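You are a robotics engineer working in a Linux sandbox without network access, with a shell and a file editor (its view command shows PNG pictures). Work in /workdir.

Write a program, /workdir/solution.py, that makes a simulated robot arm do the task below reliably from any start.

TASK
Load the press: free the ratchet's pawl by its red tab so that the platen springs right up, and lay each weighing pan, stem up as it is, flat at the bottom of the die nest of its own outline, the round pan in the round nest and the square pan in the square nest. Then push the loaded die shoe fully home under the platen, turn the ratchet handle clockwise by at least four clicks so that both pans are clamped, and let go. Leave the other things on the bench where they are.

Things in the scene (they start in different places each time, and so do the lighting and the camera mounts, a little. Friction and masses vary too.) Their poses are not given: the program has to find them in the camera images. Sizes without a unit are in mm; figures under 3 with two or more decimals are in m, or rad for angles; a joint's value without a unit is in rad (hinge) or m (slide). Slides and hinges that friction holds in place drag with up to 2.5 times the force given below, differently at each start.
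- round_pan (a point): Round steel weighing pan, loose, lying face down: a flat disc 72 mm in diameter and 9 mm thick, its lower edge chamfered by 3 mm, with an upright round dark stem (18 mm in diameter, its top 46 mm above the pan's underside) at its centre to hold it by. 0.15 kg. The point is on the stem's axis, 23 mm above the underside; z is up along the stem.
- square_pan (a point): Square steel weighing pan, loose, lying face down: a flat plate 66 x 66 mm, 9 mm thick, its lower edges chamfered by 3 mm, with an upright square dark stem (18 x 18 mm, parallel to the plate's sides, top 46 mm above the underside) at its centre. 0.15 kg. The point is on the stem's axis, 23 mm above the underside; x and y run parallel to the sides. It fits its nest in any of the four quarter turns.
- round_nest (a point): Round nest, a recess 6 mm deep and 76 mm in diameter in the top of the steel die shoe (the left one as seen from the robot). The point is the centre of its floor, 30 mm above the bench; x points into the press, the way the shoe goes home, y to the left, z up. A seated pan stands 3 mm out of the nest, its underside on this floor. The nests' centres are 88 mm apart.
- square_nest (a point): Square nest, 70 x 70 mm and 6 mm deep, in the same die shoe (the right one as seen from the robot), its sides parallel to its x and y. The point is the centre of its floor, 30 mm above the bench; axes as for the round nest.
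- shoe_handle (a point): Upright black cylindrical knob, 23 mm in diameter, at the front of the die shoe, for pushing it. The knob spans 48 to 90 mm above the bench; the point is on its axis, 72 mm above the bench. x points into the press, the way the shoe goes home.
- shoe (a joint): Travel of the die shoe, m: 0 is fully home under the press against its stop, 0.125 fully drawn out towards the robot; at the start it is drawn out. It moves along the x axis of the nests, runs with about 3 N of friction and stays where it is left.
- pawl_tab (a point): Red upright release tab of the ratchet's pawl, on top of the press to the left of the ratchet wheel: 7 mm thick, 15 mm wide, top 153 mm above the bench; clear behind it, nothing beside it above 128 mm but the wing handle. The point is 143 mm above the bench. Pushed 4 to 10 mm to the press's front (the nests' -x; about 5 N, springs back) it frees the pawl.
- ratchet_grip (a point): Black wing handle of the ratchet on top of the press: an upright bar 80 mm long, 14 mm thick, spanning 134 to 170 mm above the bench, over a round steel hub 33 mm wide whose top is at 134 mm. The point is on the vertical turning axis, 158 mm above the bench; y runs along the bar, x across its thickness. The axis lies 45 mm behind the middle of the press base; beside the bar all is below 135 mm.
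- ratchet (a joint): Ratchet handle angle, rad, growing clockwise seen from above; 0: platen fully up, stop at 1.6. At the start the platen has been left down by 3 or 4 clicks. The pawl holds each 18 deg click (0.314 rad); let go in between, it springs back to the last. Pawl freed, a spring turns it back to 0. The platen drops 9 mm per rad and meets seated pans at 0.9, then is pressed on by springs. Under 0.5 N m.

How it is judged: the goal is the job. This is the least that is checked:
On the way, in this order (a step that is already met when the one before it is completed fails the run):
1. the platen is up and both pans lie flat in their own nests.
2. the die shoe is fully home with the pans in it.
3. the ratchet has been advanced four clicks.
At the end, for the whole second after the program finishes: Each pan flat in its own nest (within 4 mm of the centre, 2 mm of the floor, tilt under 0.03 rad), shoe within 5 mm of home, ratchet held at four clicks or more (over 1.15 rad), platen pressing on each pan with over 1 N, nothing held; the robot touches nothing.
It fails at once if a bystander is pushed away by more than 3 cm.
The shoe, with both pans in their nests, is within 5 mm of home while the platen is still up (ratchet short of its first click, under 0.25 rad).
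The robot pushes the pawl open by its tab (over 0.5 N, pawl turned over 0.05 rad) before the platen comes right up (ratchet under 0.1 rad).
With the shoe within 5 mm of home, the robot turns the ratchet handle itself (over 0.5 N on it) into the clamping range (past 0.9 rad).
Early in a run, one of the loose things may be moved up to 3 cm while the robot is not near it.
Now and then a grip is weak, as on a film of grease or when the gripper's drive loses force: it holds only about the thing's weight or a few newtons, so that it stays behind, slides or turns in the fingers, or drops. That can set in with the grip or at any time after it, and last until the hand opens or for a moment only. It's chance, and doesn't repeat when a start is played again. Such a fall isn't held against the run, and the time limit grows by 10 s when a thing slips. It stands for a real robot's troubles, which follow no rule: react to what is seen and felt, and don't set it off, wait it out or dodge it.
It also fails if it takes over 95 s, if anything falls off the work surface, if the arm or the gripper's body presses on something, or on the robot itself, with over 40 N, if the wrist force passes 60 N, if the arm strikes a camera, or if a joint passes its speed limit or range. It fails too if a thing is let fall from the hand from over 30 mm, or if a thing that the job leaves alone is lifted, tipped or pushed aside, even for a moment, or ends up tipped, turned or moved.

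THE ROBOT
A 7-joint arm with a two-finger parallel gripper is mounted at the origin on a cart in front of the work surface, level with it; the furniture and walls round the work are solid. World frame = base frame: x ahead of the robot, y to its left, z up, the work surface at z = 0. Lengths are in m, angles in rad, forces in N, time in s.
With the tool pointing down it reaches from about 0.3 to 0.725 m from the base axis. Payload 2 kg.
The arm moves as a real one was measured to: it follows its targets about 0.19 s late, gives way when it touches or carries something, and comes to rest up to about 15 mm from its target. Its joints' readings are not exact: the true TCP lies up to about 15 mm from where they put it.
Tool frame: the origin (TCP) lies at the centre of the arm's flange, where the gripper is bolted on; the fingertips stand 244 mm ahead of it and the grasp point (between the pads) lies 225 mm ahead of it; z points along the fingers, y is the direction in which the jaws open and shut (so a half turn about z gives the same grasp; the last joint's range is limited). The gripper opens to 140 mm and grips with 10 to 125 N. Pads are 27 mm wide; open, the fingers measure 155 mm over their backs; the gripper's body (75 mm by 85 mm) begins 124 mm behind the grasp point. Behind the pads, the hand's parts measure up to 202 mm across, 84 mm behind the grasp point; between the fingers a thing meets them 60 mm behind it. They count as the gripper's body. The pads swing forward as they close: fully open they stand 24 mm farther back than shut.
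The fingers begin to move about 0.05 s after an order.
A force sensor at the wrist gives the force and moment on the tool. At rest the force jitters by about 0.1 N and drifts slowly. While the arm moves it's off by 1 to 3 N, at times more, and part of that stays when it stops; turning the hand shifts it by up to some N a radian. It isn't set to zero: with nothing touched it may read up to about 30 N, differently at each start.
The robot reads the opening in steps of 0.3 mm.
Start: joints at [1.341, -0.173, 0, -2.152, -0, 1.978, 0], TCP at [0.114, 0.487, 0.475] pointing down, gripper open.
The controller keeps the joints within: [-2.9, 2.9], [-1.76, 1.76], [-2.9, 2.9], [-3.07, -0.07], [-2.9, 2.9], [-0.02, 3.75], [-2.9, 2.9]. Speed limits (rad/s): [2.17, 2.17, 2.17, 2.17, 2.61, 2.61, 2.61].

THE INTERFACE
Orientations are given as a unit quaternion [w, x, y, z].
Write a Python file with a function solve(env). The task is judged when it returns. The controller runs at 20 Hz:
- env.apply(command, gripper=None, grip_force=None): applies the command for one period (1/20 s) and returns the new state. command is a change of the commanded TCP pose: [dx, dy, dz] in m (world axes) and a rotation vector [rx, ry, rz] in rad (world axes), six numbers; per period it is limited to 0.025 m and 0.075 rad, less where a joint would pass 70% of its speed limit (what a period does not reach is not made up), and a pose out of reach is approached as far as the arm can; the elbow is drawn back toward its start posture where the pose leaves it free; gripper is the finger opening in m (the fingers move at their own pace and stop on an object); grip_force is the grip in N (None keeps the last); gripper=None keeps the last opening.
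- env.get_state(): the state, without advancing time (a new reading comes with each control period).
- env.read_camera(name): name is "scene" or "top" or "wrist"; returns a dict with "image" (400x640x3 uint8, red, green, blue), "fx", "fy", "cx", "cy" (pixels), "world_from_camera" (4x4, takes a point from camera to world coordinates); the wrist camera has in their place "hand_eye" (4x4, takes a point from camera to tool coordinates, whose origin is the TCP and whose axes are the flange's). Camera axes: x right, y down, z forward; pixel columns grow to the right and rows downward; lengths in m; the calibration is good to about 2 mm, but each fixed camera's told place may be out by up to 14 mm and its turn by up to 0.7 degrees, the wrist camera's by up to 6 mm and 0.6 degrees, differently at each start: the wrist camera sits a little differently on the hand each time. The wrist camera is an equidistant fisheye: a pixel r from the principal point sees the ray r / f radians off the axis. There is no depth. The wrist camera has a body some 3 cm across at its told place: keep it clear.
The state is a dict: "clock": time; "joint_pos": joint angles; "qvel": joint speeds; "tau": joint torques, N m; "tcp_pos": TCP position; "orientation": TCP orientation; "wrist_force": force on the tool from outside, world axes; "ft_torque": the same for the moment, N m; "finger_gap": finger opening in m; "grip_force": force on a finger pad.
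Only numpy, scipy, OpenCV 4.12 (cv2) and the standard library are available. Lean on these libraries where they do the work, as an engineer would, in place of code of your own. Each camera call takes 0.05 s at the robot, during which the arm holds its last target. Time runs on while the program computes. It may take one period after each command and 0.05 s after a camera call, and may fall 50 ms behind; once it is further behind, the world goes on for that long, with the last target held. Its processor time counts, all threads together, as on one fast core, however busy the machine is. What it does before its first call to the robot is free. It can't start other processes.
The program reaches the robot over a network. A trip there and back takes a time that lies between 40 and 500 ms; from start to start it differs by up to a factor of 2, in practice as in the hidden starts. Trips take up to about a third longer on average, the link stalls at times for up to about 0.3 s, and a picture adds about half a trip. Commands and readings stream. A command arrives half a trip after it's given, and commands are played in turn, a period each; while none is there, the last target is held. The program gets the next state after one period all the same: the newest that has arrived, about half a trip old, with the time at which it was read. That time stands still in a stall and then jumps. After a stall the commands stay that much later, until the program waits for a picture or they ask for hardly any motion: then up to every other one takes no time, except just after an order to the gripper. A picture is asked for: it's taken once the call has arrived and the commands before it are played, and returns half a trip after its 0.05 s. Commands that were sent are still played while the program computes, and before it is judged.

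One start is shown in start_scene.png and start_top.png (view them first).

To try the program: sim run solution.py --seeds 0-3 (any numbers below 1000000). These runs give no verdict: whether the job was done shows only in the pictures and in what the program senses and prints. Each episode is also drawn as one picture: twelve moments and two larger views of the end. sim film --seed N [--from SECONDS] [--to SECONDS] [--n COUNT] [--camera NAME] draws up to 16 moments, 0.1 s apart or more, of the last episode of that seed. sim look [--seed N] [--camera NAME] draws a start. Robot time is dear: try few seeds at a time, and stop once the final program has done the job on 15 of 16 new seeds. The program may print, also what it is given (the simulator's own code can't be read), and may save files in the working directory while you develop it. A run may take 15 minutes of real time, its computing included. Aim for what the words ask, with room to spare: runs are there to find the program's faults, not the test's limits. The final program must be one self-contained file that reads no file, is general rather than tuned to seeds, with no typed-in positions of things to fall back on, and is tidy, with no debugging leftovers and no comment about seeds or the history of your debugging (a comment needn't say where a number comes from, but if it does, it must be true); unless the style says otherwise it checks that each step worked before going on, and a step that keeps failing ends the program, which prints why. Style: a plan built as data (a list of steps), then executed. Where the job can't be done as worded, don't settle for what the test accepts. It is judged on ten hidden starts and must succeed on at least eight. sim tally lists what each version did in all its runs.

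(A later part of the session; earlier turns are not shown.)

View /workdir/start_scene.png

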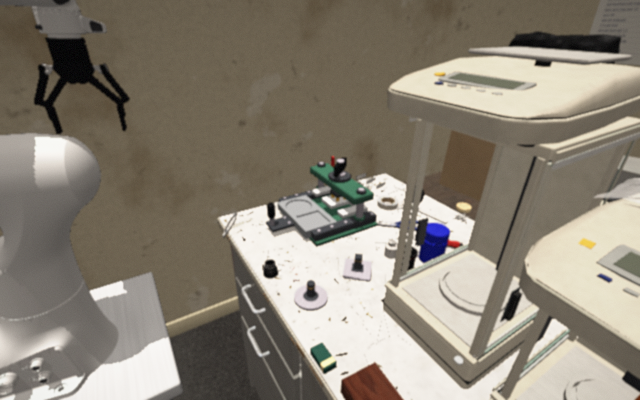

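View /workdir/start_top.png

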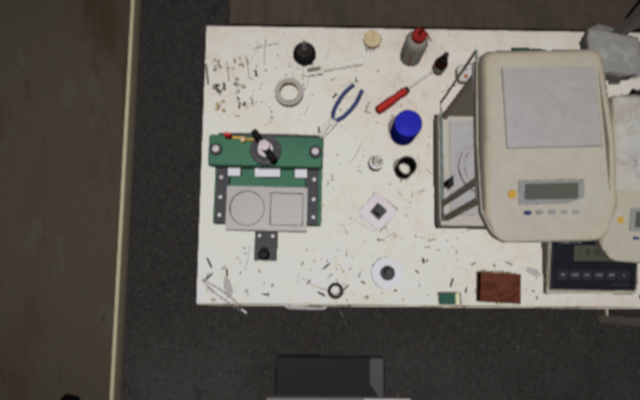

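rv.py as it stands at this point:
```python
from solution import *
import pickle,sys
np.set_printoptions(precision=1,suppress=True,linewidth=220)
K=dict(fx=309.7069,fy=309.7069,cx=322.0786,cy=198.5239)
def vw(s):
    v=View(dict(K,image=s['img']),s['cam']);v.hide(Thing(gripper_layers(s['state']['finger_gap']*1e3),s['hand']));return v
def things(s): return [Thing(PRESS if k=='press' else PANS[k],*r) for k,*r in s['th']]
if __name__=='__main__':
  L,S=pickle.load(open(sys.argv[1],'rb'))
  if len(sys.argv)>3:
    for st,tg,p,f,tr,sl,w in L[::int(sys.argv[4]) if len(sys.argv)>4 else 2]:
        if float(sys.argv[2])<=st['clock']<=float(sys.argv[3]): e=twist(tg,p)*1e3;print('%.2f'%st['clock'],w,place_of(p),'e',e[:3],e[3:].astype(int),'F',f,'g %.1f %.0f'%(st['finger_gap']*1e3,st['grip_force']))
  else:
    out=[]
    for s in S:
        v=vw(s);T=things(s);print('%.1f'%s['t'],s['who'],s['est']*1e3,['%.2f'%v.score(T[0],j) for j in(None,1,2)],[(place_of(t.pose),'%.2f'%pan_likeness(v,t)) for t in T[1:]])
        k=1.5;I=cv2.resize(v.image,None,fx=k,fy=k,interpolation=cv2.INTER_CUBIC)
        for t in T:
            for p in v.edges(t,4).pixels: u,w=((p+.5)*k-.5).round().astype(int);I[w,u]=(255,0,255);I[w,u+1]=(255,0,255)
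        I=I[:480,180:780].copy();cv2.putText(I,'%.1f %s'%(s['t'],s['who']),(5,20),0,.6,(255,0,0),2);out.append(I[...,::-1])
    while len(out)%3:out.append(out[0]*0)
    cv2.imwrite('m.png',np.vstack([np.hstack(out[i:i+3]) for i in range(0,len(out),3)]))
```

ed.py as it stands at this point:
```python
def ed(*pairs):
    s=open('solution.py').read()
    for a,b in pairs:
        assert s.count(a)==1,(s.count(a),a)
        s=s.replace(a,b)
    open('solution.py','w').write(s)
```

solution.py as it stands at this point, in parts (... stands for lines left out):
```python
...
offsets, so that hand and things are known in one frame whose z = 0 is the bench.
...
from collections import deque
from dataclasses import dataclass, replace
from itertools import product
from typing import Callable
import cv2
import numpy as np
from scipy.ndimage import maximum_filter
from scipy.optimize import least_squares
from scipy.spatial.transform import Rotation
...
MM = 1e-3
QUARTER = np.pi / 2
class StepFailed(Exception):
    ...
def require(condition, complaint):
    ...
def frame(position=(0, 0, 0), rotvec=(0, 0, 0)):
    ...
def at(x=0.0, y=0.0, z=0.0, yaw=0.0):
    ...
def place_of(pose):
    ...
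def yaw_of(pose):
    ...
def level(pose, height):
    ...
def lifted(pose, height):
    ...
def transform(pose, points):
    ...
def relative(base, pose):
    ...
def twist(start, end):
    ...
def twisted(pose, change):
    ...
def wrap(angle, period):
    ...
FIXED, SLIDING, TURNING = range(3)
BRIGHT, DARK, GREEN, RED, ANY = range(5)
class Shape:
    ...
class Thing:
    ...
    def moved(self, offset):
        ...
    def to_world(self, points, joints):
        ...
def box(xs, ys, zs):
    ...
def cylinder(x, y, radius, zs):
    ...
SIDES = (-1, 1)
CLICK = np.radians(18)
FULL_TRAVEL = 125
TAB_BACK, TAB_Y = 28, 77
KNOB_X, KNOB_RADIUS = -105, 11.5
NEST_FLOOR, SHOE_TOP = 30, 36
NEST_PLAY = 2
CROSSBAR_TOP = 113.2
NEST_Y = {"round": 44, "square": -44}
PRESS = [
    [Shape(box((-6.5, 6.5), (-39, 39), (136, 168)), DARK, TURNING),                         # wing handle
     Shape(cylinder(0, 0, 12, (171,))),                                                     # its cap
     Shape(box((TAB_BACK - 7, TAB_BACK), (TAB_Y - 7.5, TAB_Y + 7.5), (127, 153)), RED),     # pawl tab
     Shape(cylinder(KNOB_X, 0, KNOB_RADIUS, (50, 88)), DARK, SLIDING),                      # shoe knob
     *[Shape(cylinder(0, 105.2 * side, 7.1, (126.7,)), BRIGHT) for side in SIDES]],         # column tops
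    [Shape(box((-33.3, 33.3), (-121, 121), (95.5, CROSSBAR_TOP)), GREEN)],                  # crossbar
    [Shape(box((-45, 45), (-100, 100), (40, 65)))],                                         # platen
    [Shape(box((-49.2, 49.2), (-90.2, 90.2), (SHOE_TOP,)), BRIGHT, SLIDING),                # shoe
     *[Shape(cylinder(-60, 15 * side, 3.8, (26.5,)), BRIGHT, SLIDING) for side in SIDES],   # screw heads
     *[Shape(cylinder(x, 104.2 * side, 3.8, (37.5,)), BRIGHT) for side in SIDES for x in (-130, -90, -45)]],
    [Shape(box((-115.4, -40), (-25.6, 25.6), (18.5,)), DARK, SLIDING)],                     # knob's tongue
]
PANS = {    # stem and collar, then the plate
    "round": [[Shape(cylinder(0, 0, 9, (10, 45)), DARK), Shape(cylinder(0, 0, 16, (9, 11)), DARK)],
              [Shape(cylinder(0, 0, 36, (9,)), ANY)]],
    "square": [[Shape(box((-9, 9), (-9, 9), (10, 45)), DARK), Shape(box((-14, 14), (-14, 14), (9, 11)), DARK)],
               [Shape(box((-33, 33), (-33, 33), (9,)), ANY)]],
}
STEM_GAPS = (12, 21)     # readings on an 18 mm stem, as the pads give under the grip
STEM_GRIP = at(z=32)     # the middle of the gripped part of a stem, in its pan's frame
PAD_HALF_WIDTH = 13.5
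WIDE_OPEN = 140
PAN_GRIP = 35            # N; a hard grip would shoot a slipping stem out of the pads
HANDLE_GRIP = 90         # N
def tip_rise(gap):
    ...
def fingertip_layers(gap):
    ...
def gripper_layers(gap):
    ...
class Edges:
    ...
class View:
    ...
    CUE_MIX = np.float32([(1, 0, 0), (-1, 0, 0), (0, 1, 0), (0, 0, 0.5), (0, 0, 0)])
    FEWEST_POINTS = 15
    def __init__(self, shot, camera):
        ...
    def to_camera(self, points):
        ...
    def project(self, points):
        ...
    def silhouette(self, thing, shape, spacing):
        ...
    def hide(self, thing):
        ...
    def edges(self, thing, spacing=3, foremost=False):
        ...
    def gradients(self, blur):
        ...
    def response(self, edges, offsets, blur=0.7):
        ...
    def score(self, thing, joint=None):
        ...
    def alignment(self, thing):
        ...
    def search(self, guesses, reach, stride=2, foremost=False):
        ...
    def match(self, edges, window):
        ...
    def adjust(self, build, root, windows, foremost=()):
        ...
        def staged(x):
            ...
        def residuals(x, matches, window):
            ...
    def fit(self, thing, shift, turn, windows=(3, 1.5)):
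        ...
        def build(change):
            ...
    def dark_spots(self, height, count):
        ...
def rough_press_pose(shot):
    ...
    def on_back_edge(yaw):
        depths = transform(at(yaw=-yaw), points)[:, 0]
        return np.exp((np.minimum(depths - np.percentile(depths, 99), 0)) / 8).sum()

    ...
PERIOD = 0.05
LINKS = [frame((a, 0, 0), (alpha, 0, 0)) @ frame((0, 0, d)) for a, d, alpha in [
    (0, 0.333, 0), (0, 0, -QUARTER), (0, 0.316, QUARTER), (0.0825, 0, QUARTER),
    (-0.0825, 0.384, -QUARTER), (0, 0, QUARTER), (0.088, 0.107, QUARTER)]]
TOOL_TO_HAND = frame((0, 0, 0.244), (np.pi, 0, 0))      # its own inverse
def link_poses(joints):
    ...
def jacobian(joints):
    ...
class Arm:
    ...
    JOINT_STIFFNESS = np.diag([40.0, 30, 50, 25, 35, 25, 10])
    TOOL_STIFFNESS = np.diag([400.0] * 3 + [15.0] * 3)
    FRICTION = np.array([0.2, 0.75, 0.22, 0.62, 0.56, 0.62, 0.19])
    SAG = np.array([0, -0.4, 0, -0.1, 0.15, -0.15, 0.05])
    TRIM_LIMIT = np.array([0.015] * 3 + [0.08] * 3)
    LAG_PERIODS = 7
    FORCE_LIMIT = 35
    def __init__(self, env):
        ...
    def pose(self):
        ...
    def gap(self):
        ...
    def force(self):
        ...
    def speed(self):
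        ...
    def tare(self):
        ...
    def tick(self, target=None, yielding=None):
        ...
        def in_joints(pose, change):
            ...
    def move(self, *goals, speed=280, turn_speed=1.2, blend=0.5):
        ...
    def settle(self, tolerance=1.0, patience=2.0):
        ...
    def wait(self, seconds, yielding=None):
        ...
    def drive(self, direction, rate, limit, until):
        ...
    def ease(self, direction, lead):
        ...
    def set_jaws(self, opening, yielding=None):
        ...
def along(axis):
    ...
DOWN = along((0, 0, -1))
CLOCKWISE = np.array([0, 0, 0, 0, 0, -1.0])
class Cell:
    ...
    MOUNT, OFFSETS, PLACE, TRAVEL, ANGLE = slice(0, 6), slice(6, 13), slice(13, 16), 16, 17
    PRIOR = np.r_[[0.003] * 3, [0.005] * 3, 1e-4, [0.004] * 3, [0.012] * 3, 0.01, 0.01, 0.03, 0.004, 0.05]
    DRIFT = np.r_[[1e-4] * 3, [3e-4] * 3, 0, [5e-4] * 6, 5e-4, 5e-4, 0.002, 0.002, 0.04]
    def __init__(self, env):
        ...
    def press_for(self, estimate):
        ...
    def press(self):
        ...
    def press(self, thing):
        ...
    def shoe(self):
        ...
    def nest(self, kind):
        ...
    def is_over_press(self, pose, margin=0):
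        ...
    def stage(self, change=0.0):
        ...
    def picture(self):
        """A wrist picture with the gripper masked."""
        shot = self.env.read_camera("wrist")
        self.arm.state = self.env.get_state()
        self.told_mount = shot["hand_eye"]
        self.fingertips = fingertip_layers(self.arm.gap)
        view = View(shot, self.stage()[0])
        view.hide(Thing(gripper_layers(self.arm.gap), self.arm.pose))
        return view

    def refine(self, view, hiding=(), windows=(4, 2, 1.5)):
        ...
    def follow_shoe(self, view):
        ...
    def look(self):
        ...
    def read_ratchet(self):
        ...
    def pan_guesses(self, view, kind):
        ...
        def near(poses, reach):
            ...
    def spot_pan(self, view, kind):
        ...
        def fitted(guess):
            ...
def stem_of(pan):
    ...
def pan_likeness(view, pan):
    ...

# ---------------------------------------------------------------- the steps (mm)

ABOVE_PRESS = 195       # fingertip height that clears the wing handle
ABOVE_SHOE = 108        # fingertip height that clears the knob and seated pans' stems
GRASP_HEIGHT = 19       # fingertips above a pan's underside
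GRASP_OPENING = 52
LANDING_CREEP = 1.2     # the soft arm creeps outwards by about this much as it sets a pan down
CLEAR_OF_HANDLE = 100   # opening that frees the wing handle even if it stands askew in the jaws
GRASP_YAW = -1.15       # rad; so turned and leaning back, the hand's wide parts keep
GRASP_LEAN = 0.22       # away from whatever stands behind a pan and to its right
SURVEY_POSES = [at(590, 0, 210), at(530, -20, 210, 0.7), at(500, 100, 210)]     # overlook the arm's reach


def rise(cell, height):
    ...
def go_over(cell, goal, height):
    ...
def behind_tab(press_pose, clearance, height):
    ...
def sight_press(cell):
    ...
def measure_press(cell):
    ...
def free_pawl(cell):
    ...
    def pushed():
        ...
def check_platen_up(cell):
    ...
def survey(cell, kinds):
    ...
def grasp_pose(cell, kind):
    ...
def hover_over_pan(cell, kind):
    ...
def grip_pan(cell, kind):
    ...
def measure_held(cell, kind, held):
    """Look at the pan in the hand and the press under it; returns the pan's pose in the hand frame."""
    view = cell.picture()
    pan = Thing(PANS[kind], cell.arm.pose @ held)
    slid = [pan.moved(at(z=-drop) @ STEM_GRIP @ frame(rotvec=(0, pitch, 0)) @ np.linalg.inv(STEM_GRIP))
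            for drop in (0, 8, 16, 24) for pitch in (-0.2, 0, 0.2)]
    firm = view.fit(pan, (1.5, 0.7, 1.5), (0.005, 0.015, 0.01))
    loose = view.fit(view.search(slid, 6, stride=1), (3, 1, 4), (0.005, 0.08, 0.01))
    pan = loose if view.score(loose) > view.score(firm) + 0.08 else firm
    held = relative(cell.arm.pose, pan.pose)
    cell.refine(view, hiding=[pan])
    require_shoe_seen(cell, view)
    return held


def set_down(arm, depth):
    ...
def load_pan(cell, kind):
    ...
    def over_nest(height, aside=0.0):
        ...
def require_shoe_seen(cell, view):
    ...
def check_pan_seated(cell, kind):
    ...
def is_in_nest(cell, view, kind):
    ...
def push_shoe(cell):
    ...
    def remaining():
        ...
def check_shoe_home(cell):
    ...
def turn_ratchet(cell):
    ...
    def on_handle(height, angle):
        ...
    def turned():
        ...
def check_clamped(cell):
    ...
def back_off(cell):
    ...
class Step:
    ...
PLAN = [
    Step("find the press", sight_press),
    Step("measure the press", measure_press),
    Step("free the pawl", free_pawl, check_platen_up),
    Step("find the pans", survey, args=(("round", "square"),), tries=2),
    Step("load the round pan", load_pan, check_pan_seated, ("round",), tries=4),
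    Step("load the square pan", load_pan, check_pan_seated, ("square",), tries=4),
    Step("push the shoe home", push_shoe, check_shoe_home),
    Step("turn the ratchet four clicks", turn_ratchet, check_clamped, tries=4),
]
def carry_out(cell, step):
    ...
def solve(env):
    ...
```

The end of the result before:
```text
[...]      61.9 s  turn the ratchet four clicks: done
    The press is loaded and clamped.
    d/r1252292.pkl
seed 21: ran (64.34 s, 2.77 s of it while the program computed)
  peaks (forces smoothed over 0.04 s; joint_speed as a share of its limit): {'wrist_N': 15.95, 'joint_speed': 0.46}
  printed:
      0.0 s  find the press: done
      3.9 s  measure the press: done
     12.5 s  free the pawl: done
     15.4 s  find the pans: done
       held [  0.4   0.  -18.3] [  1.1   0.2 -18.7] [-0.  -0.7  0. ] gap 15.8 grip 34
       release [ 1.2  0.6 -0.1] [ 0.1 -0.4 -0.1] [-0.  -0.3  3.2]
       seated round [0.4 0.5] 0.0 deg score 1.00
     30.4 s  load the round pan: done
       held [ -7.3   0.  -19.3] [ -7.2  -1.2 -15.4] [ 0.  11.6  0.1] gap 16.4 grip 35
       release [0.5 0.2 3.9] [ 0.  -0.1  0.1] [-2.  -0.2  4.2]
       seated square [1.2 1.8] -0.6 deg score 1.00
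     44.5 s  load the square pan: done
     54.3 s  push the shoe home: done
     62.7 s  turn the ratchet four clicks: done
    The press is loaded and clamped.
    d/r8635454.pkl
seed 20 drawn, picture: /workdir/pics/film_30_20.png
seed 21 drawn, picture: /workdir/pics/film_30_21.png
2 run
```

```bash
cd /workdir; python3 rv.py d/r249713.pkl 45 49 3 | cut -c1-110;python3 rv.py d/r1252292.pkl 25 28 3 | cut -c1-110; cat > hf.py <<'E'
from rv import *
import glob,os
fs=sorted(glob.glob('d/r*.pkl'),key=os.path.getmtime)[-10:]
for f in fs:
    L,S=pickle.load(open(f,'rb'))
    for i,s in enumerate(S):
        if s['who']!='measure_held':continue
        k,p=S[i-1]['th'][1][:2];g=[l for l in L if S[i-1]['t']<l[0]['clock']<s['t'] and l[-1].startswith('set_jaws')][-1][2]
        rel=[l for l in L if l[0]['clock']>s['t'] and l[-1].startswith('wait')][-1][2]
        st=relative(g,p@STEM_GRIP);h=frame(st[:3,3]*(1,0,1),(0,np.arctan2(st[0,2],st[2,2]),0))@np.linalg.inv(STEM_GRIP)
        v=vw(s);pan=Thing(PANS[k],s['hand']@h);fin=S[i+1]['th'][-1][1];o=[place_of(relative(fin,rel@h))]
        for a in (((1.5,.7,1.5),(.005,.015,.01),(3,1.5)),((.6,.2,1.5),(0,.006,.003),(3,1.5)),((.6,.1,1.5),(0,.006,0),(2,1.5))):
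            o.append(place_of(relative(fin,rel@relative(s['hand'],v.fit(pan,*a).pose))))
        print(k[0],*['%5.1f%5.1f%5.1f |'%tuple(a) for a in o])
E
python3 hf.py
```

```text
45.13 tick3.tick2 [525.8 115.3  71.1] e [-2.7 -0.7  9.7] [0 5 0] F [-0.1 -0.  -1.6] g 16.4 37
45.29 tick3.tick2 [525.4 115.2  62. ] e [-3.1 -0.7  1.8] [0 8 0] F [ 0.1  0.2 -2.3] g 16.4 37
45.43 tick3.tick2 [525.3 115.3  57.7] e [-3.2 -0.6 -2.5] [ 0 10  0] F [ 0.  0. -2.] g 16.4 37
45.59 tick3.tick2 [525.4 115.4  56.9] e [-3.1 -0.6 -3.3] [ 1 10  0] F [ 0.   0.3 -2.2] g 16.4 37
45.74 tick3.tick2 [525.8 115.5  57.1] e [-2.7 -0.4 -3.1] [1 8 0] F [-0.5  0.2 -2. ] g 16.4 37
45.89 tick3.tick2 [526.1 115.5  57.2] e [-2.4 -0.5 -3. ] [1 8 0] F [-0.4 -0.  -2.1] g 16.4 37
46.03 tick3.tick2 [526.4 115.4  57.3] e [-2.1 -0.5 -2.9] [1 7 0] F [-0.2  0.  -2. ] g 16.4 37
46.17 tick3.tick2 [526.6 115.3  57.4] e [-1.9 -0.6 -2.8] [1 6 0] F [-0.4  0.3 -1.9] g 16.4 37
46.33 tick3.tick2 [526.8 115.3  57.5] e [-1.7 -0.6 -2.7] [0 5 0] F [-0.5  0.3 -1.9] g 16.4 37
46.48 tick3.tick2 [527.  115.3  57.6] e [-1.5 -0.6 -2.6] [0 5 0] F [-0.4  0.2 -1.8] g 16.4 37
46.63 tick3.tick2 [527.1 115.3  57.7] e [-1.4 -0.6 -2.5] [0 4 0] F [-0.3  0.2 -1.8] g 16.4 37
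46.78 tick3.tick2 [527.4 115.4  58.2] e [-1.1 -0.6 -2. ] [0 3 0] F [-0.1  0.1 -1.9] g 16.4 37
46.94 tick3.tick2 [527.7 115.5  58.9] e [-0.8 -0.5  0.7] [0 2 0] F [-0.1  0.1  0.1] g 16.4 37
47.09 tick3.tick2 [527.9 115.5  59.1] e [-0.6 -0.4  3.9] [0 1 0] F [-0.1  0.3  0.3] g 16.4 37
47.24 tick3.tick2 [528.4 115.4  58.6] e [-0.1 -0.6  6.4] [0 0 0] F [0.  0.2 0.2] g 16.4 37
47.35 tick3.tick2 [528.7 115.3  57.2] e [ 0.2 -0.7  8. ] [0 0 0] F [0.2 0.4 0.3] g 16.4 37
47.54 tick3.tick2 [528.8 115.1  53.3] e [ 0.3 -0.8  7.1] [0 0 0] F [0.3 0.4 0.1] g 16.4 37
47.69 tick3.tick2 [530.1 115.3  52. ] e [ 1.6 -0.6  8.8] [ 0 -4  0] F [-0.1  0.2  0.9] g 16.4 37
47.84 tick3.tick2 [531.4 115.6  51.9] e [ 2.9 -0.3 11.6] [ 0 -8  0] F [-0.5 -0.3  3. ] g 16.4 37
47.99 tick3.tick2 [532.5 115.8  51.7] e [ 4.  -0.1  1.9] [  1 -12   0] F [-0.6 -0.3  4.5] g 16.4 37
48.14 tick3.tick2 [532.8 115.9  51.6] e [4.3 0.  1.8] [  1 -13   0] F [-1.6 -0.5  7.1] g 16.4 38
48.29 tick3.tick2 [532.4 115.7  51.8] e [ 3.9 -0.2  2.1] [  0 -12   0] F [ 0.3 -0.1  2.9] g 16.4 37
48.44 tick3.tick2 [531.4 115.4  51.8] e [ 2.9 -0.6  2.1] [  0 -10   0] F [0.7 0.3 1.4] g 26.2 0
48.59 tick3.tick2 [531.4 115.2  52.5] e [ 2.9 -0.7  2.8] [-1 -8  0] F [0.3 0.2 2. ] g 51.8 0
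48.74 tick3.tick2 [531.5 115.4  53.1] e [ 3.  -0.5 -1. ] [-2 -8  0] F [0.6 0.1 1.9] g 52.1 0
48.89 tick3.tick2 [531.3 115.6  53.3] e [  2.8  -0.3 -18.2] [ -2 -12  -1] F [0.1 0.2 1.7] g 52.1 0
25.11 settle.tick2 [544.6 188.1  58.4] e [-1.6 -2.2 -0.2] [-3  6  0] F [-0.   2.2 -1.8] g 15.8 34
25.26 settle.tick2 [544.6 187.9  56.9] e [-1.6 -2.3 -1.7] [-4  6  0] F [ 0.5  2.6 -1.7] g 15.8 34
25.41 settle.tick2 [545.  188.1  56.9] e [-1.2 -2.2 -1.7] [-4  5  0] F [ 0.5  2.6 -1.4] g 15.8 34
25.56 settle.tick2 [545.2 188.2  57. ] e [-0.9 -2.1 -1.6] [-5  4  0] F [ 0.5  2.6 -1.3] g 15.8 34
25.70 settle.tick2 [545.5 188.2  57. ] e [-0.7 -2.1 -1.6] [-5  3  0] F [ 0.4  2.7 -1.4] g 15.8 34
25.86 settle.tick2 [545.7 188.2  57. ] e [-0.5 -2.  -1.6] [-6  2  0] F [ 0.4  2.6 -1.4] g 15.8 34
26.01 settle.tick2 [545.9 188.2  57. ] e [-0.3 -2.  -1.6] [-6  1  0] F [ 0.4  2.5 -1.3] g 15.8 34
26.16 settle.tick2 [546.  188.3  57.1] e [-0.2 -2.  -1.5] [-6  1  0] F [ 0.5  2.4 -1.4] g 15.8 34
26.31 settle.tick2 [545.9 188.8  57.1] e [-0.3 -1.4 -1.5] [-5  1  0] F [ 0.3  2.2 -1.2] g 15.8 34
26.46 settle.tick2 [545.8 189.4  57.1] e [-0.4 -0.9 -1.5] [-3  1 -2] F [ 0.6  2.4 -1.1] g 15.8 34
26.61 drive.tick2 [545.8 189.6  57.1] e [-0.4 -0.7  1.5] [-3  1 -3] F [-0.1  0.1 -0.1] g 15.8 34
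26.76 drive.tick2 [546.2 189.6  57.2] e [ 0.  -0.7  4.6] [-3  0 -3] F [ 0.   0.1 -0. ] g 15.8 34
26.91 drive.tick2 [546.8 189.6  56.4] e [ 0.6 -0.7  6.8] [-3 -1 -3] F [-0.1 -0.1  0.2] g 15.8 34
27.06 drive.tick2 [546.8 189.6  53.7] e [ 0.6 -0.6  7.1] [-2 -1 -3] F [-0.5  0.2  0.3] g 15.8 34
27.21 drive.tick2 [546.5 189.8  50.5] e [ 0.3 -0.5  6.9] [-2  0 -3] F [-0.4  0.3 -0.1] g 15.8 34
27.36 drive.tick2 [546.7 189.9  48.4] e [ 0.5 -0.3  7.8] [-1  0 -3] F [-0.7 -0.2  0.9] g 15.8 35
27.50 drive.tick2 [547.6 190.2  48.4] e [ 1.4 -0.1 10.7] [-1 -3 -3] F [-0.9  0.   2.9] g 15.8 35
27.65 drive.tick2 [548.2 190.3  48.2] e [ 2.   0.1 13.6] [-1 -6 -3] F [-1.1  0.1  3.6] g 15.8 35
27.81 wait.tick2 [548.4 190.4  48.1] e [2.2 0.2 1.9] [ 0 -7 -2] F [-1.6  0.   5.6] g 15.8 35
27.96 wait.tick2 [548.6 190.4  48.4] e [2.4 0.2 2.2] [ 0 -7 -2] F [-1.1  0.1  4.4] g 15.8 34
r 112.2-44.2 94.3 | 112.4-44.2 95.0 | 112.3-44.2 95.0 | 112.3-44.2 95.0 |
s 112.2 45.0 94.8 | 113.1 45.5 94.7 | 112.8 45.3 95.0 | 112.8 45.2 95.1 |
r 112.6-43.5 95.1 | 112.7-43.6 91.4 | 112.6-43.6 91.3 | 112.6-43.6 91.4 |
s 112.5 45.6 94.3 | 113.2 46.0 93.7 | 113.0 45.8 94.2 | 113.0 45.7 94.2 |
r 106.5-44.8 94.7 | 107.3-44.7 94.6 | 107.0-44.7 94.6 | 107.1-44.7 94.5 |
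s 109.5 42.4 91.8 | 109.9 42.4 92.1 | 109.7 42.4 92.3 | 109.7 42.4 92.3 |
r 110.7-43.1 94.6 | 111.5-42.9 94.9 | 111.2-43.0 95.2 | 111.2-43.0 95.3 |
s 111.4 46.4 94.8 | 112.2 46.7 94.7 | 112.1 46.6 94.9 | 112.1 46.5 95.0 |
r 105.1-44.9 94.1 | 106.0-44.8 94.0 | 105.7-44.8 94.2 | 105.7-44.8 94.1 |
s 102.8 42.9 94.5 | 102.2 42.9 95.1 | 102.2 42.8 94.3 | 102.2 42.8 94.3 |
r 112.6-46.5 93.7 | 113.4-46.5 93.7 | 113.1-46.5 93.6 | 113.1-46.4 93.7 |
s 118.7 45.6 94.2 | 119.0 45.7 94.5 | 118.9 45.6 94.6 | 118.9 45.6 94.5 |
r 117.8-44.1 94.2 | 118.5-44.0 95.1 | 118.3-44.0 95.5 | 118.3-44.0 95.5 |
s 114.5 43.4 94.0 | 114.7 43.5 96.6 | 114.6 43.4 94.7 | 114.5 43.4 94.8 |
Traceback (most recent call last):
  File "/workdir/hf.py", line 8, in <module>
    k,p=S[i-1]['th'][1][:2];g=[l for l in L if S[i-1]['t']<l[0]['clock']<s['t'] and l[-1].startswith('set_jaws')][-1][2]
                              ~~~~~~~~~~~~~~~~~~~~~~~~~~~~~~~~~~~~~~~~~~~~~~~~~~~~~~~~~~~~~~~~~~~~~~~~~~~~~~~~~~~^^^^
IndexError: list index out of range
```

```bash
cd /workdir; sed -i "s/startswith('wait')\]\[-1\]/startswith('wait')][2]/; s/^for f in fs:/for f in [f for f in fs if '249713' not in f]:/" hf.py; python3 hf.py
```

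```text
r  -0.5  0.2 -0.2 |  -0.4  0.2  0.6 |  -0.4  0.2  0.6 |  -0.4  0.2  0.6 |
s  -1.0  0.2  1.1 |  -0.1  0.4  0.9 |  -0.4  0.3  1.3 |  -0.4  0.2  1.4 |
r  -0.2 -0.3  5.4 |  -0.2 -0.4  1.6 |  -0.3 -0.3  1.5 |  -0.3 -0.3  1.6 |
s  -0.7  0.1  0.1 |  -0.0  0.3 -0.5 |  -0.3  0.1 -0.1 |  -0.3  0.1 -0.0 |
r  -0.5 -0.2  0.8 |   0.2 -0.3  0.8 |  -0.0 -0.3  0.7 |   0.0 -0.3  0.7 |
s  -0.1  0.5  0.7 |   0.2  0.4  1.0 |   0.1  0.4  1.2 |   0.1  0.5  1.2 |
r  -1.0  0.1  0.2 |  -0.1  0.1  0.6 |  -0.4  0.1  0.9 |  -0.4  0.1  1.0 |
s  -0.9  0.3  0.0 |  -0.1  0.4 -0.0 |  -0.2  0.3  0.2 |  -0.2  0.3  0.2 |
r  -0.7 -0.0  0.0 |   0.2 -0.0 -0.0 |  -0.0 -0.0  0.1 |  -0.0 -0.0  0.0 |
s   0.6  0.4 -0.0 |  -0.1  0.6  0.4 |   0.1  0.4 -0.4 |   0.1  0.4 -0.4 |
r  -0.1  0.4 -0.6 |   0.7  0.3 -0.5 |   0.4  0.3 -0.6 |   0.4  0.4 -0.6 |
s  -0.1  0.1  0.2 |   0.2  0.2  0.5 |   0.1  0.1  0.6 |   0.1  0.1  0.5 |
r  -0.6 -0.2 -0.0 |   0.0 -0.2  0.9 |  -0.2 -0.2  1.2 |  -0.3 -0.2  1.3 |
s  -0.2  0.1 -0.0 |  -0.4  0.2  2.5 |  -0.2  0.2  0.7 |  -0.3  0.1  0.7 |
r  -0.3 -0.0  0.1 |   0.4  0.1 -0.2 |   0.3  0.0 -0.4 |   0.3  0.0 -0.4 |
s  -0.5 -0.3 -0.2 |  -1.3 -1.5  3.9 |  -1.1 -0.5  3.3 |  -0.6 -0.3  1.6 |
r  -0.2 -0.5 -0.4 |  -0.1 -0.4  0.5 |  -0.2 -0.4  0.3 |  -0.2 -0.5  0.2 |
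s  -1.9 -0.5 -0.5 |  -1.1 -0.4  1.3 |  -1.7 -0.5  1.4 |  -1.6 -0.4  0.6 |
```

```bash
cd /workdir; python3 - <<'E'
from ed import ed
ed(("(1.5, 0.7, 1.5), (0.005, 0.015, 0.01))","(0.6, 0.1, 1.5), (0, 0.006, 0), windows=(2, 1.5))"),
("LANDING_CREEP = 1.2 ","LANDING_CREEP = 1.0 "),
('''        view = View(shot, self.stage()[0])
        view.hide(Thing(gripper_layers(self.arm.gap), self.arm.pose))
''','''        camera, (fingertips, _) = self.stage()
        view = View(shot, camera)
        view.hide(Thing(gripper_layers(self.arm.gap), fingertips.pose))
'''),
("np.exp((np.minimum(depths - np.percentile(depths, 99), 0)) / 8)","np.exp(np.minimum(depths - np.percentile(depths, 99), 0) / 8)"))
E
md5sum solution.py; sim run solution.py --seeds 5000-5007 | tee f1.txt | grep -v ': done'
```

```text
44b7b469dee3d89af434b4dcded881ca  solution.py
seed 5000: ran (64.29 s, 2.96 s of it while the program computed)
  peaks (forces smoothed over 0.04 s; joint_speed as a share of its limit): {'wrist_N': 18.8, 'joint_speed': 0.49}
  printed:
    The press is loaded and clamped.
seed 5001: ran (68.58 s, 2.75 s of it while the program computed)
  peaks (forces smoothed over 0.04 s; joint_speed as a share of its limit): {'wrist_N': 19.35, 'joint_speed': 0.56}
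  printed:
    The press is loaded and clamped.
seed 5002: ran (66.96 s, 2.57 s of it while the program computed)
  peaks (forces smoothed over 0.04 s; joint_speed as a share of its limit): {'wrist_N': 16.59, 'joint_speed': 0.46}
  printed:
    The press is loaded and clamped.
seed 5003: ran (65.4 s, 2.58 s of it while the program computed)
  peaks (forces smoothed over 0.04 s; joint_speed as a share of its limit): {'wrist_N': 16.9, 'joint_speed': 0.53}
  printed:
    The press is loaded and clamped.
seed 5004: ran (74.51 s, 3.48 s of it while the program computed)
  peaks (forces smoothed over 0.04 s; joint_speed as a share of its limit): {'wrist_N': 16.89, 'joint_speed': 0.52}
  printed:
     20.9 s  load the round pan, try 1: the pan slipped out of the fingers
     26.6 s  load the round pan, try 2: the pan slipped out of the fingers
    The press is loaded and clamped.
seed 5005: ran (67.28 s, 2.89 s of it while the program computed)
  peaks (forces smoothed over 0.04 s; joint_speed as a share of its limit): {'wrist_N': 21.22, 'joint_speed': 0.46}
  printed:
    The press is loaded and clamped.
seed 5006: ran (67.24 s, 2.92 s of it while the program computed)
  peaks (forces smoothed over 0.04 s; joint_speed as a share of its limit): {'wrist_N': 19.57, 'joint_speed': 0.56}
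  printed:
    The press is loaded and clamped.
seed 5007: ran (68.21 s, 2.96 s of it while the program computed)
  peaks (forces smoothed over 0.04 s; joint_speed as a share of its limit): {'wrist_N': 18.04, 'joint_speed': 0.56}
  printed:
    The press is loaded and clamped.
seed 5000 drawn, picture: /workdir/pics/film_38_5000.png
seed 5001 drawn, picture: /workdir/pics/film_38_5001.png
seed 5002 drawn, picture: /workdir/pics/film_38_5002.png
seed 5003 drawn, picture: /workdir/pics/film_38_5003.png
seed 5004 drawn, picture: /workdir/pics/film_38_5004.png
seed 5005 drawn, picture: /workdir/pics/film_38_5005.png
seed 5006 drawn, picture: /workdir/pics/film_38_5006.png
seed 5007 drawn, picture: /workdir/pics/film_38_5007.png
8 run
```

```bash
cd /workdir; sim run solution.py --seeds 5008-5015 | tee f2.txt | grep -v ': done\|printed:\|drawn'; sim tally
cat f1.txt f2.txt | awk '/^seed.*ran/{s=$2;sub(":","",s)} /load the square pan: done/{print s,$1}' | while read s t; do a=$(sim film --seed $s --from $t --to 200 --n 2 --camera wrist|awk '{print $2}'); b=$(sim film --seed $s --from 0 --to 200 --n 2 --camera top|awk '{print $2}'); echo $s $a $b; done > fl.txt
python3 - <<'E'
import cv2,numpy as np
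A=[];B=[]
for l in open('fl.txt'):
    s,a,b=l.split();a=cv2.imread(a);b=cv2.imread(b)
    A.append(np.hstack([cv2.resize(a[170:270,255:405],None,fx=2,fy=2,interpolation=cv2.INTER_CUBIC),a[100:300,800:1000]]))
    B.append(np.hstack([b[20:350,160:480],b[20:350,760:1080]]))
    for X in(A,B):cv2.putText(X[-1],s,(3,15),0,.5,(0,0,255),2)
cv2.imwrite('m.png',np.vstack([np.hstack(A[i:i+4]) for i in range(0,16,4)]));cv2.imwrite('m2.png',np.vstack([np.hstack(B[i:i+4]) for i in range(0,16,4)]))
E
```

View /workdir/m.png

View /workdir/m2.png

```text
seed 5008: ran (67.0 s, 3.16 s of it while the program computed)
  peaks (forces smoothed over 0.04 s; joint_speed as a share of its limit): {'wrist_N': 20.29, 'joint_speed': 0.6}
    The press is loaded and clamped.
seed 5009: ran (67.53 s, 3.92 s of it while the program computed)
  peaks (forces smoothed over 0.04 s; joint_speed as a share of its limit): {'wrist_N': 21.05, 'joint_speed': 0.52}
    The press is loaded and clamped.
seed 5010: ran (64.78 s, 3.77 s of it while the program computed)
  peaks (forces smoothed over 0.04 s; joint_speed as a share of its limit): {'wrist_N': 20.44, 'joint_speed': 0.55}
    The press is loaded and clamped.
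seed 5011: ran (67.21 s, 3.42 s of it while the program computed)
  peaks (forces smoothed over 0.04 s; joint_speed as a share of its limit): {'wrist_N': 18.53, 'joint_speed': 0.5}
    The press is loaded and clamped.
seed 5012: ran (68.57 s, 2.9 s of it while the program computed)
  peaks (forces smoothed over 0.04 s; joint_speed as a share of its limit): {'wrist_N': 18.65, 'joint_speed': 0.56}
    The press is loaded and clamped.
seed 5013: ran (66.51 s, 3.27 s of it while the program computed)
  peaks (forces smoothed over 0.04 s; joint_speed as a share of its limit): {'wrist_N': 19.2, 'joint_speed': 0.49}
    The press is loaded and clamped.
seed 5014: ran (65.98 s, 3.29 s of it while the program computed)
  peaks (forces smoothed over 0.04 s; joint_speed as a share of its limit): {'wrist_N': 20.69, 'joint_speed': 0.56}
    The press is loaded and clamped.
seed 5015: ran (63.74 s, 2.82 s of it while the program computed)
  peaks (forces smoothed over 0.04 s; joint_speed as a share of its limit): {'wrist_N': 20.41, 'joint_speed': 0.46}
    The press is loaded and clamped.
8 run
versions 1-6: 10 runs
version 7, inject.py: 1 runs, on seeds 5; peak wrist force 18 N, highest fall 18 mm, largest shift of a thing to be left alone 0 mm
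version 8, inject.py: 1 runs, on seeds 7; peak wrist force 14 N, highest fall 692 mm, largest shift of a thing to be left alone 0 mm
version 9, inject.py: 1 runs, on seeds 8; peak wrist force 20 N, highest fall 13 mm, largest shift of a thing to be left alone 0 mm
version 10, inject.py: 1 runs, on seeds 7; peak wrist force 5 N, highest fall 22 mm, largest shift of a thing to be left alone 0 mm
version 11, inject.py: 1 runs, on seeds 9; peak wrist force 5 N, highest fall 29 mm, largest shift of a thing to be left alone 0 mm
version 12, inject.py: 1 runs, on seeds 7; peak wrist force 17 N, highest fall 20 mm, largest shift of a thing to be left alone 0 mm
version 13, dev.py: 4 runs, on seeds 9-12; peak wrist force 20 N, highest fall 0 mm, largest shift of a thing to be left alone 0 mm
version 14, dev.py: 4 runs, on seeds 106,110,140-141; peak wrist force 20 N, highest fall 0 mm, largest shift of a thing to be left alone 0 mm
version 15, dev.py: 3 runs, on seeds 6,110-111; peak wrist force 21 N, highest fall 0 mm, largest shift of a thing to be left alone 0 mm
version 16, inject.py: 1 runs, on seeds 102; peak wrist force 20 N, highest fall 24 mm, largest shift of a thing to be left alone 0 mm
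version 17, dev.py: 2 runs, on seeds 20-21; peak wrist force 16 N, highest fall 0 mm, largest shift of a thing to be left alone 0 mm
version 18, solution.py as it stands: 16 runs, on seeds 5000-5015; peak wrist force 21 N, highest fall 0 mm, largest shift of a thing to be left alone 0 mm
```

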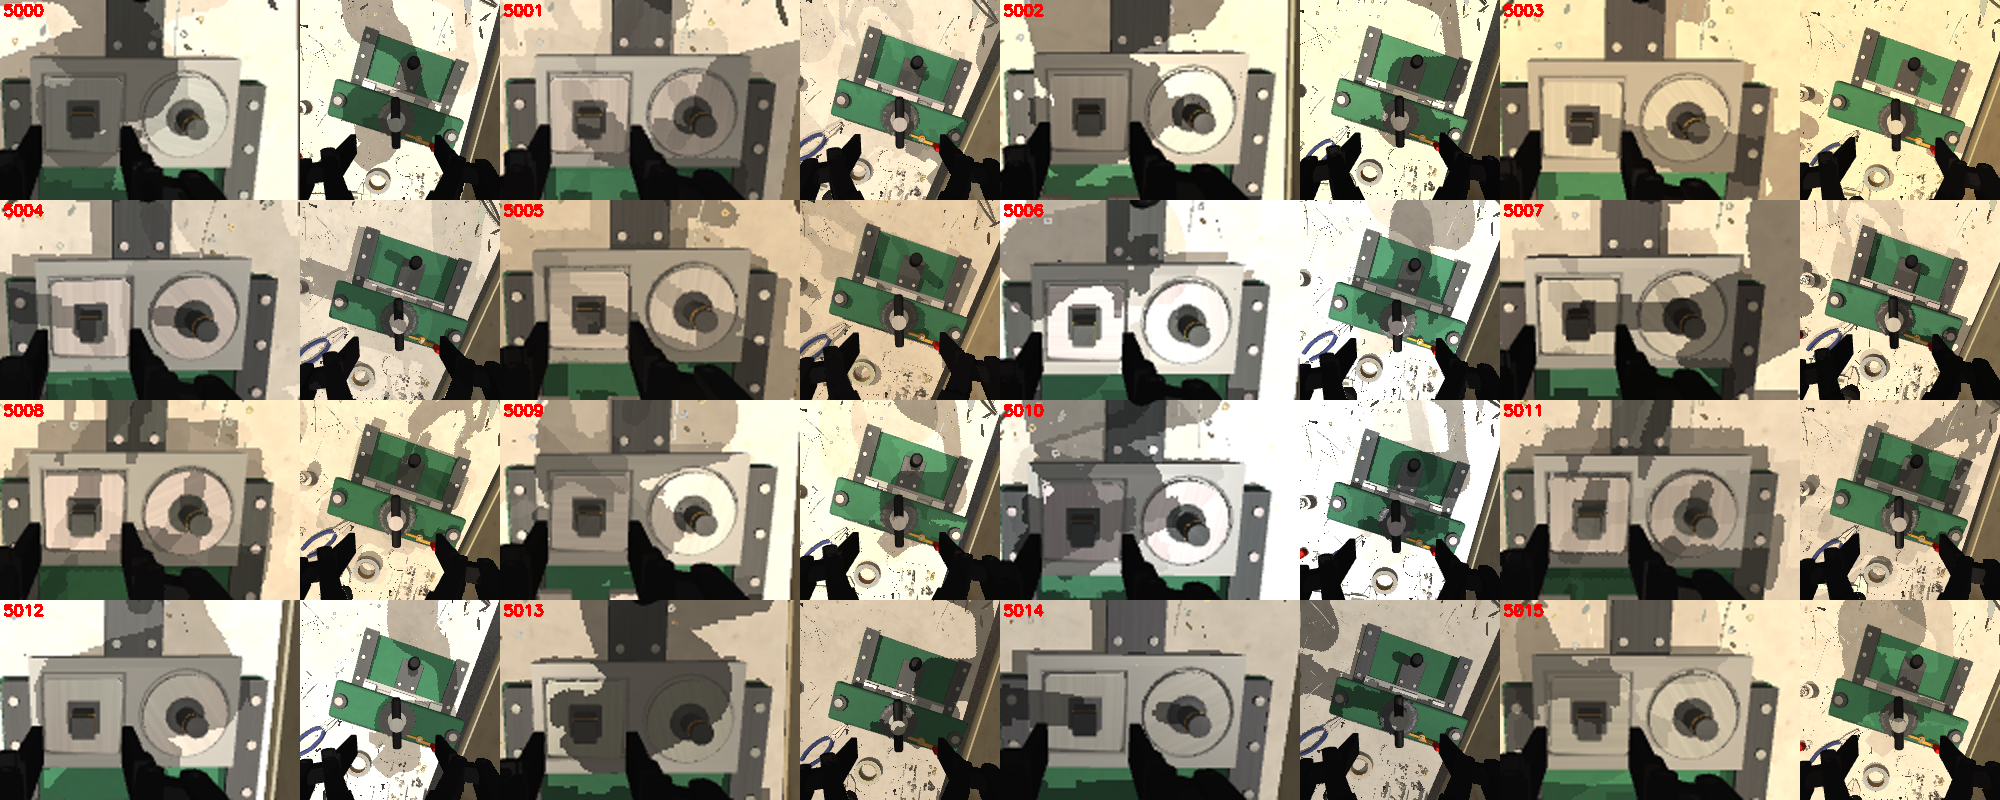

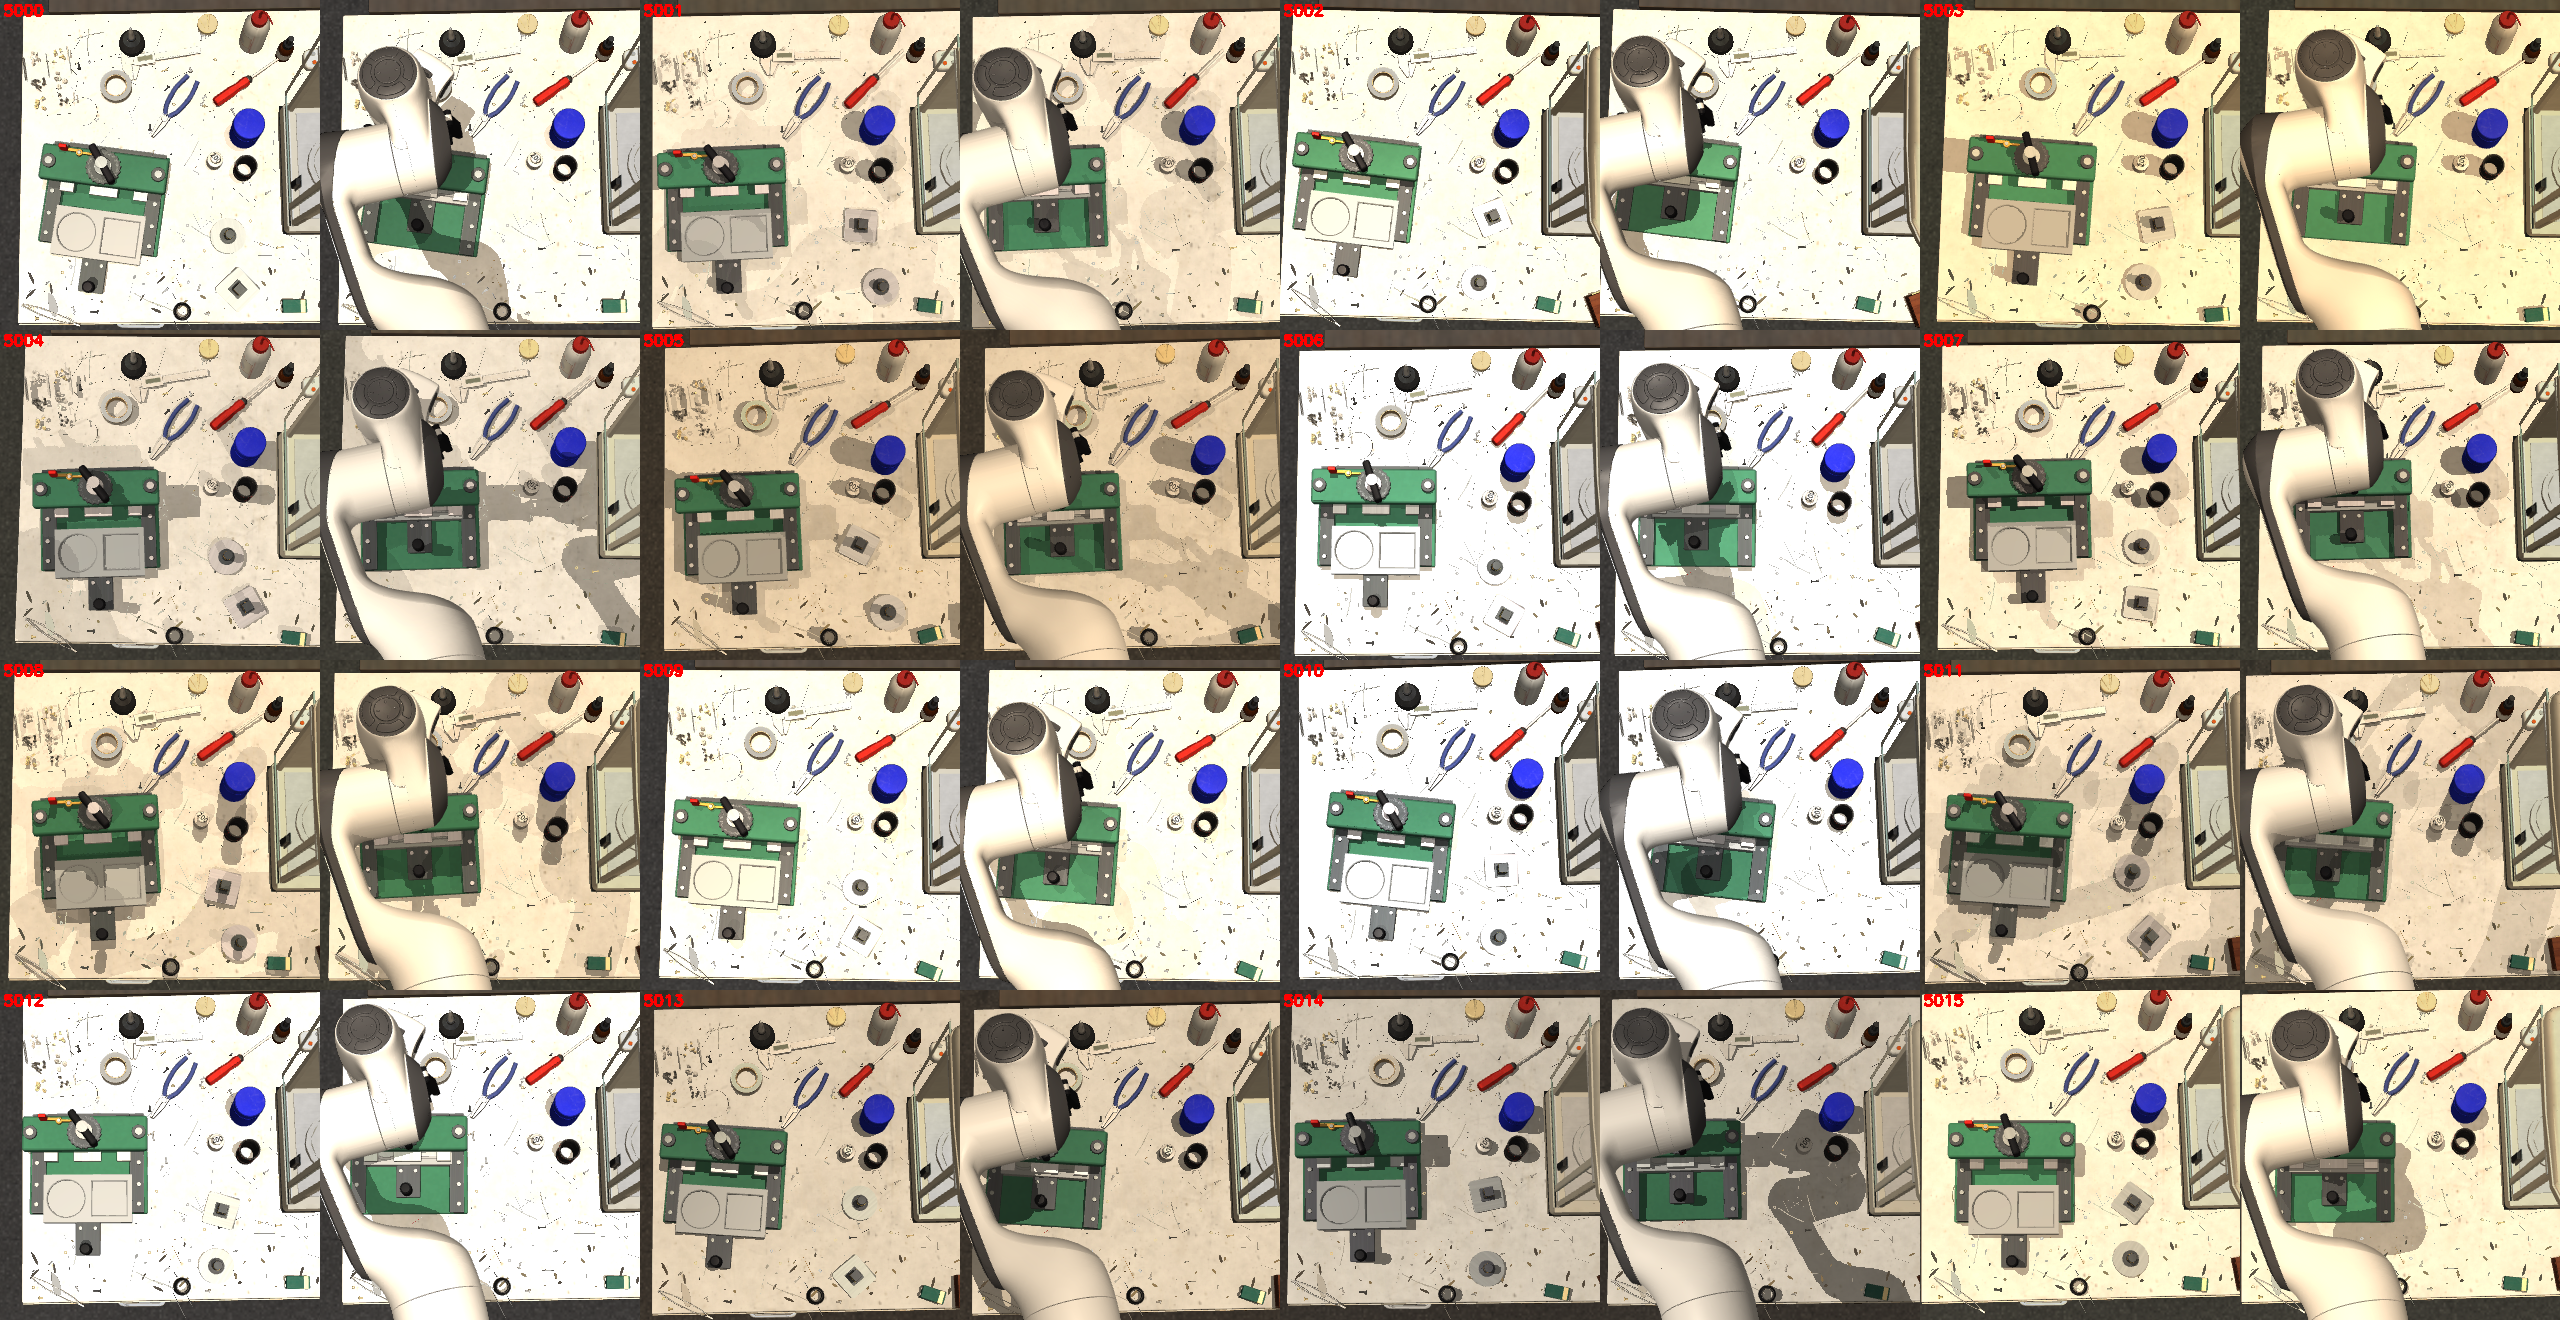

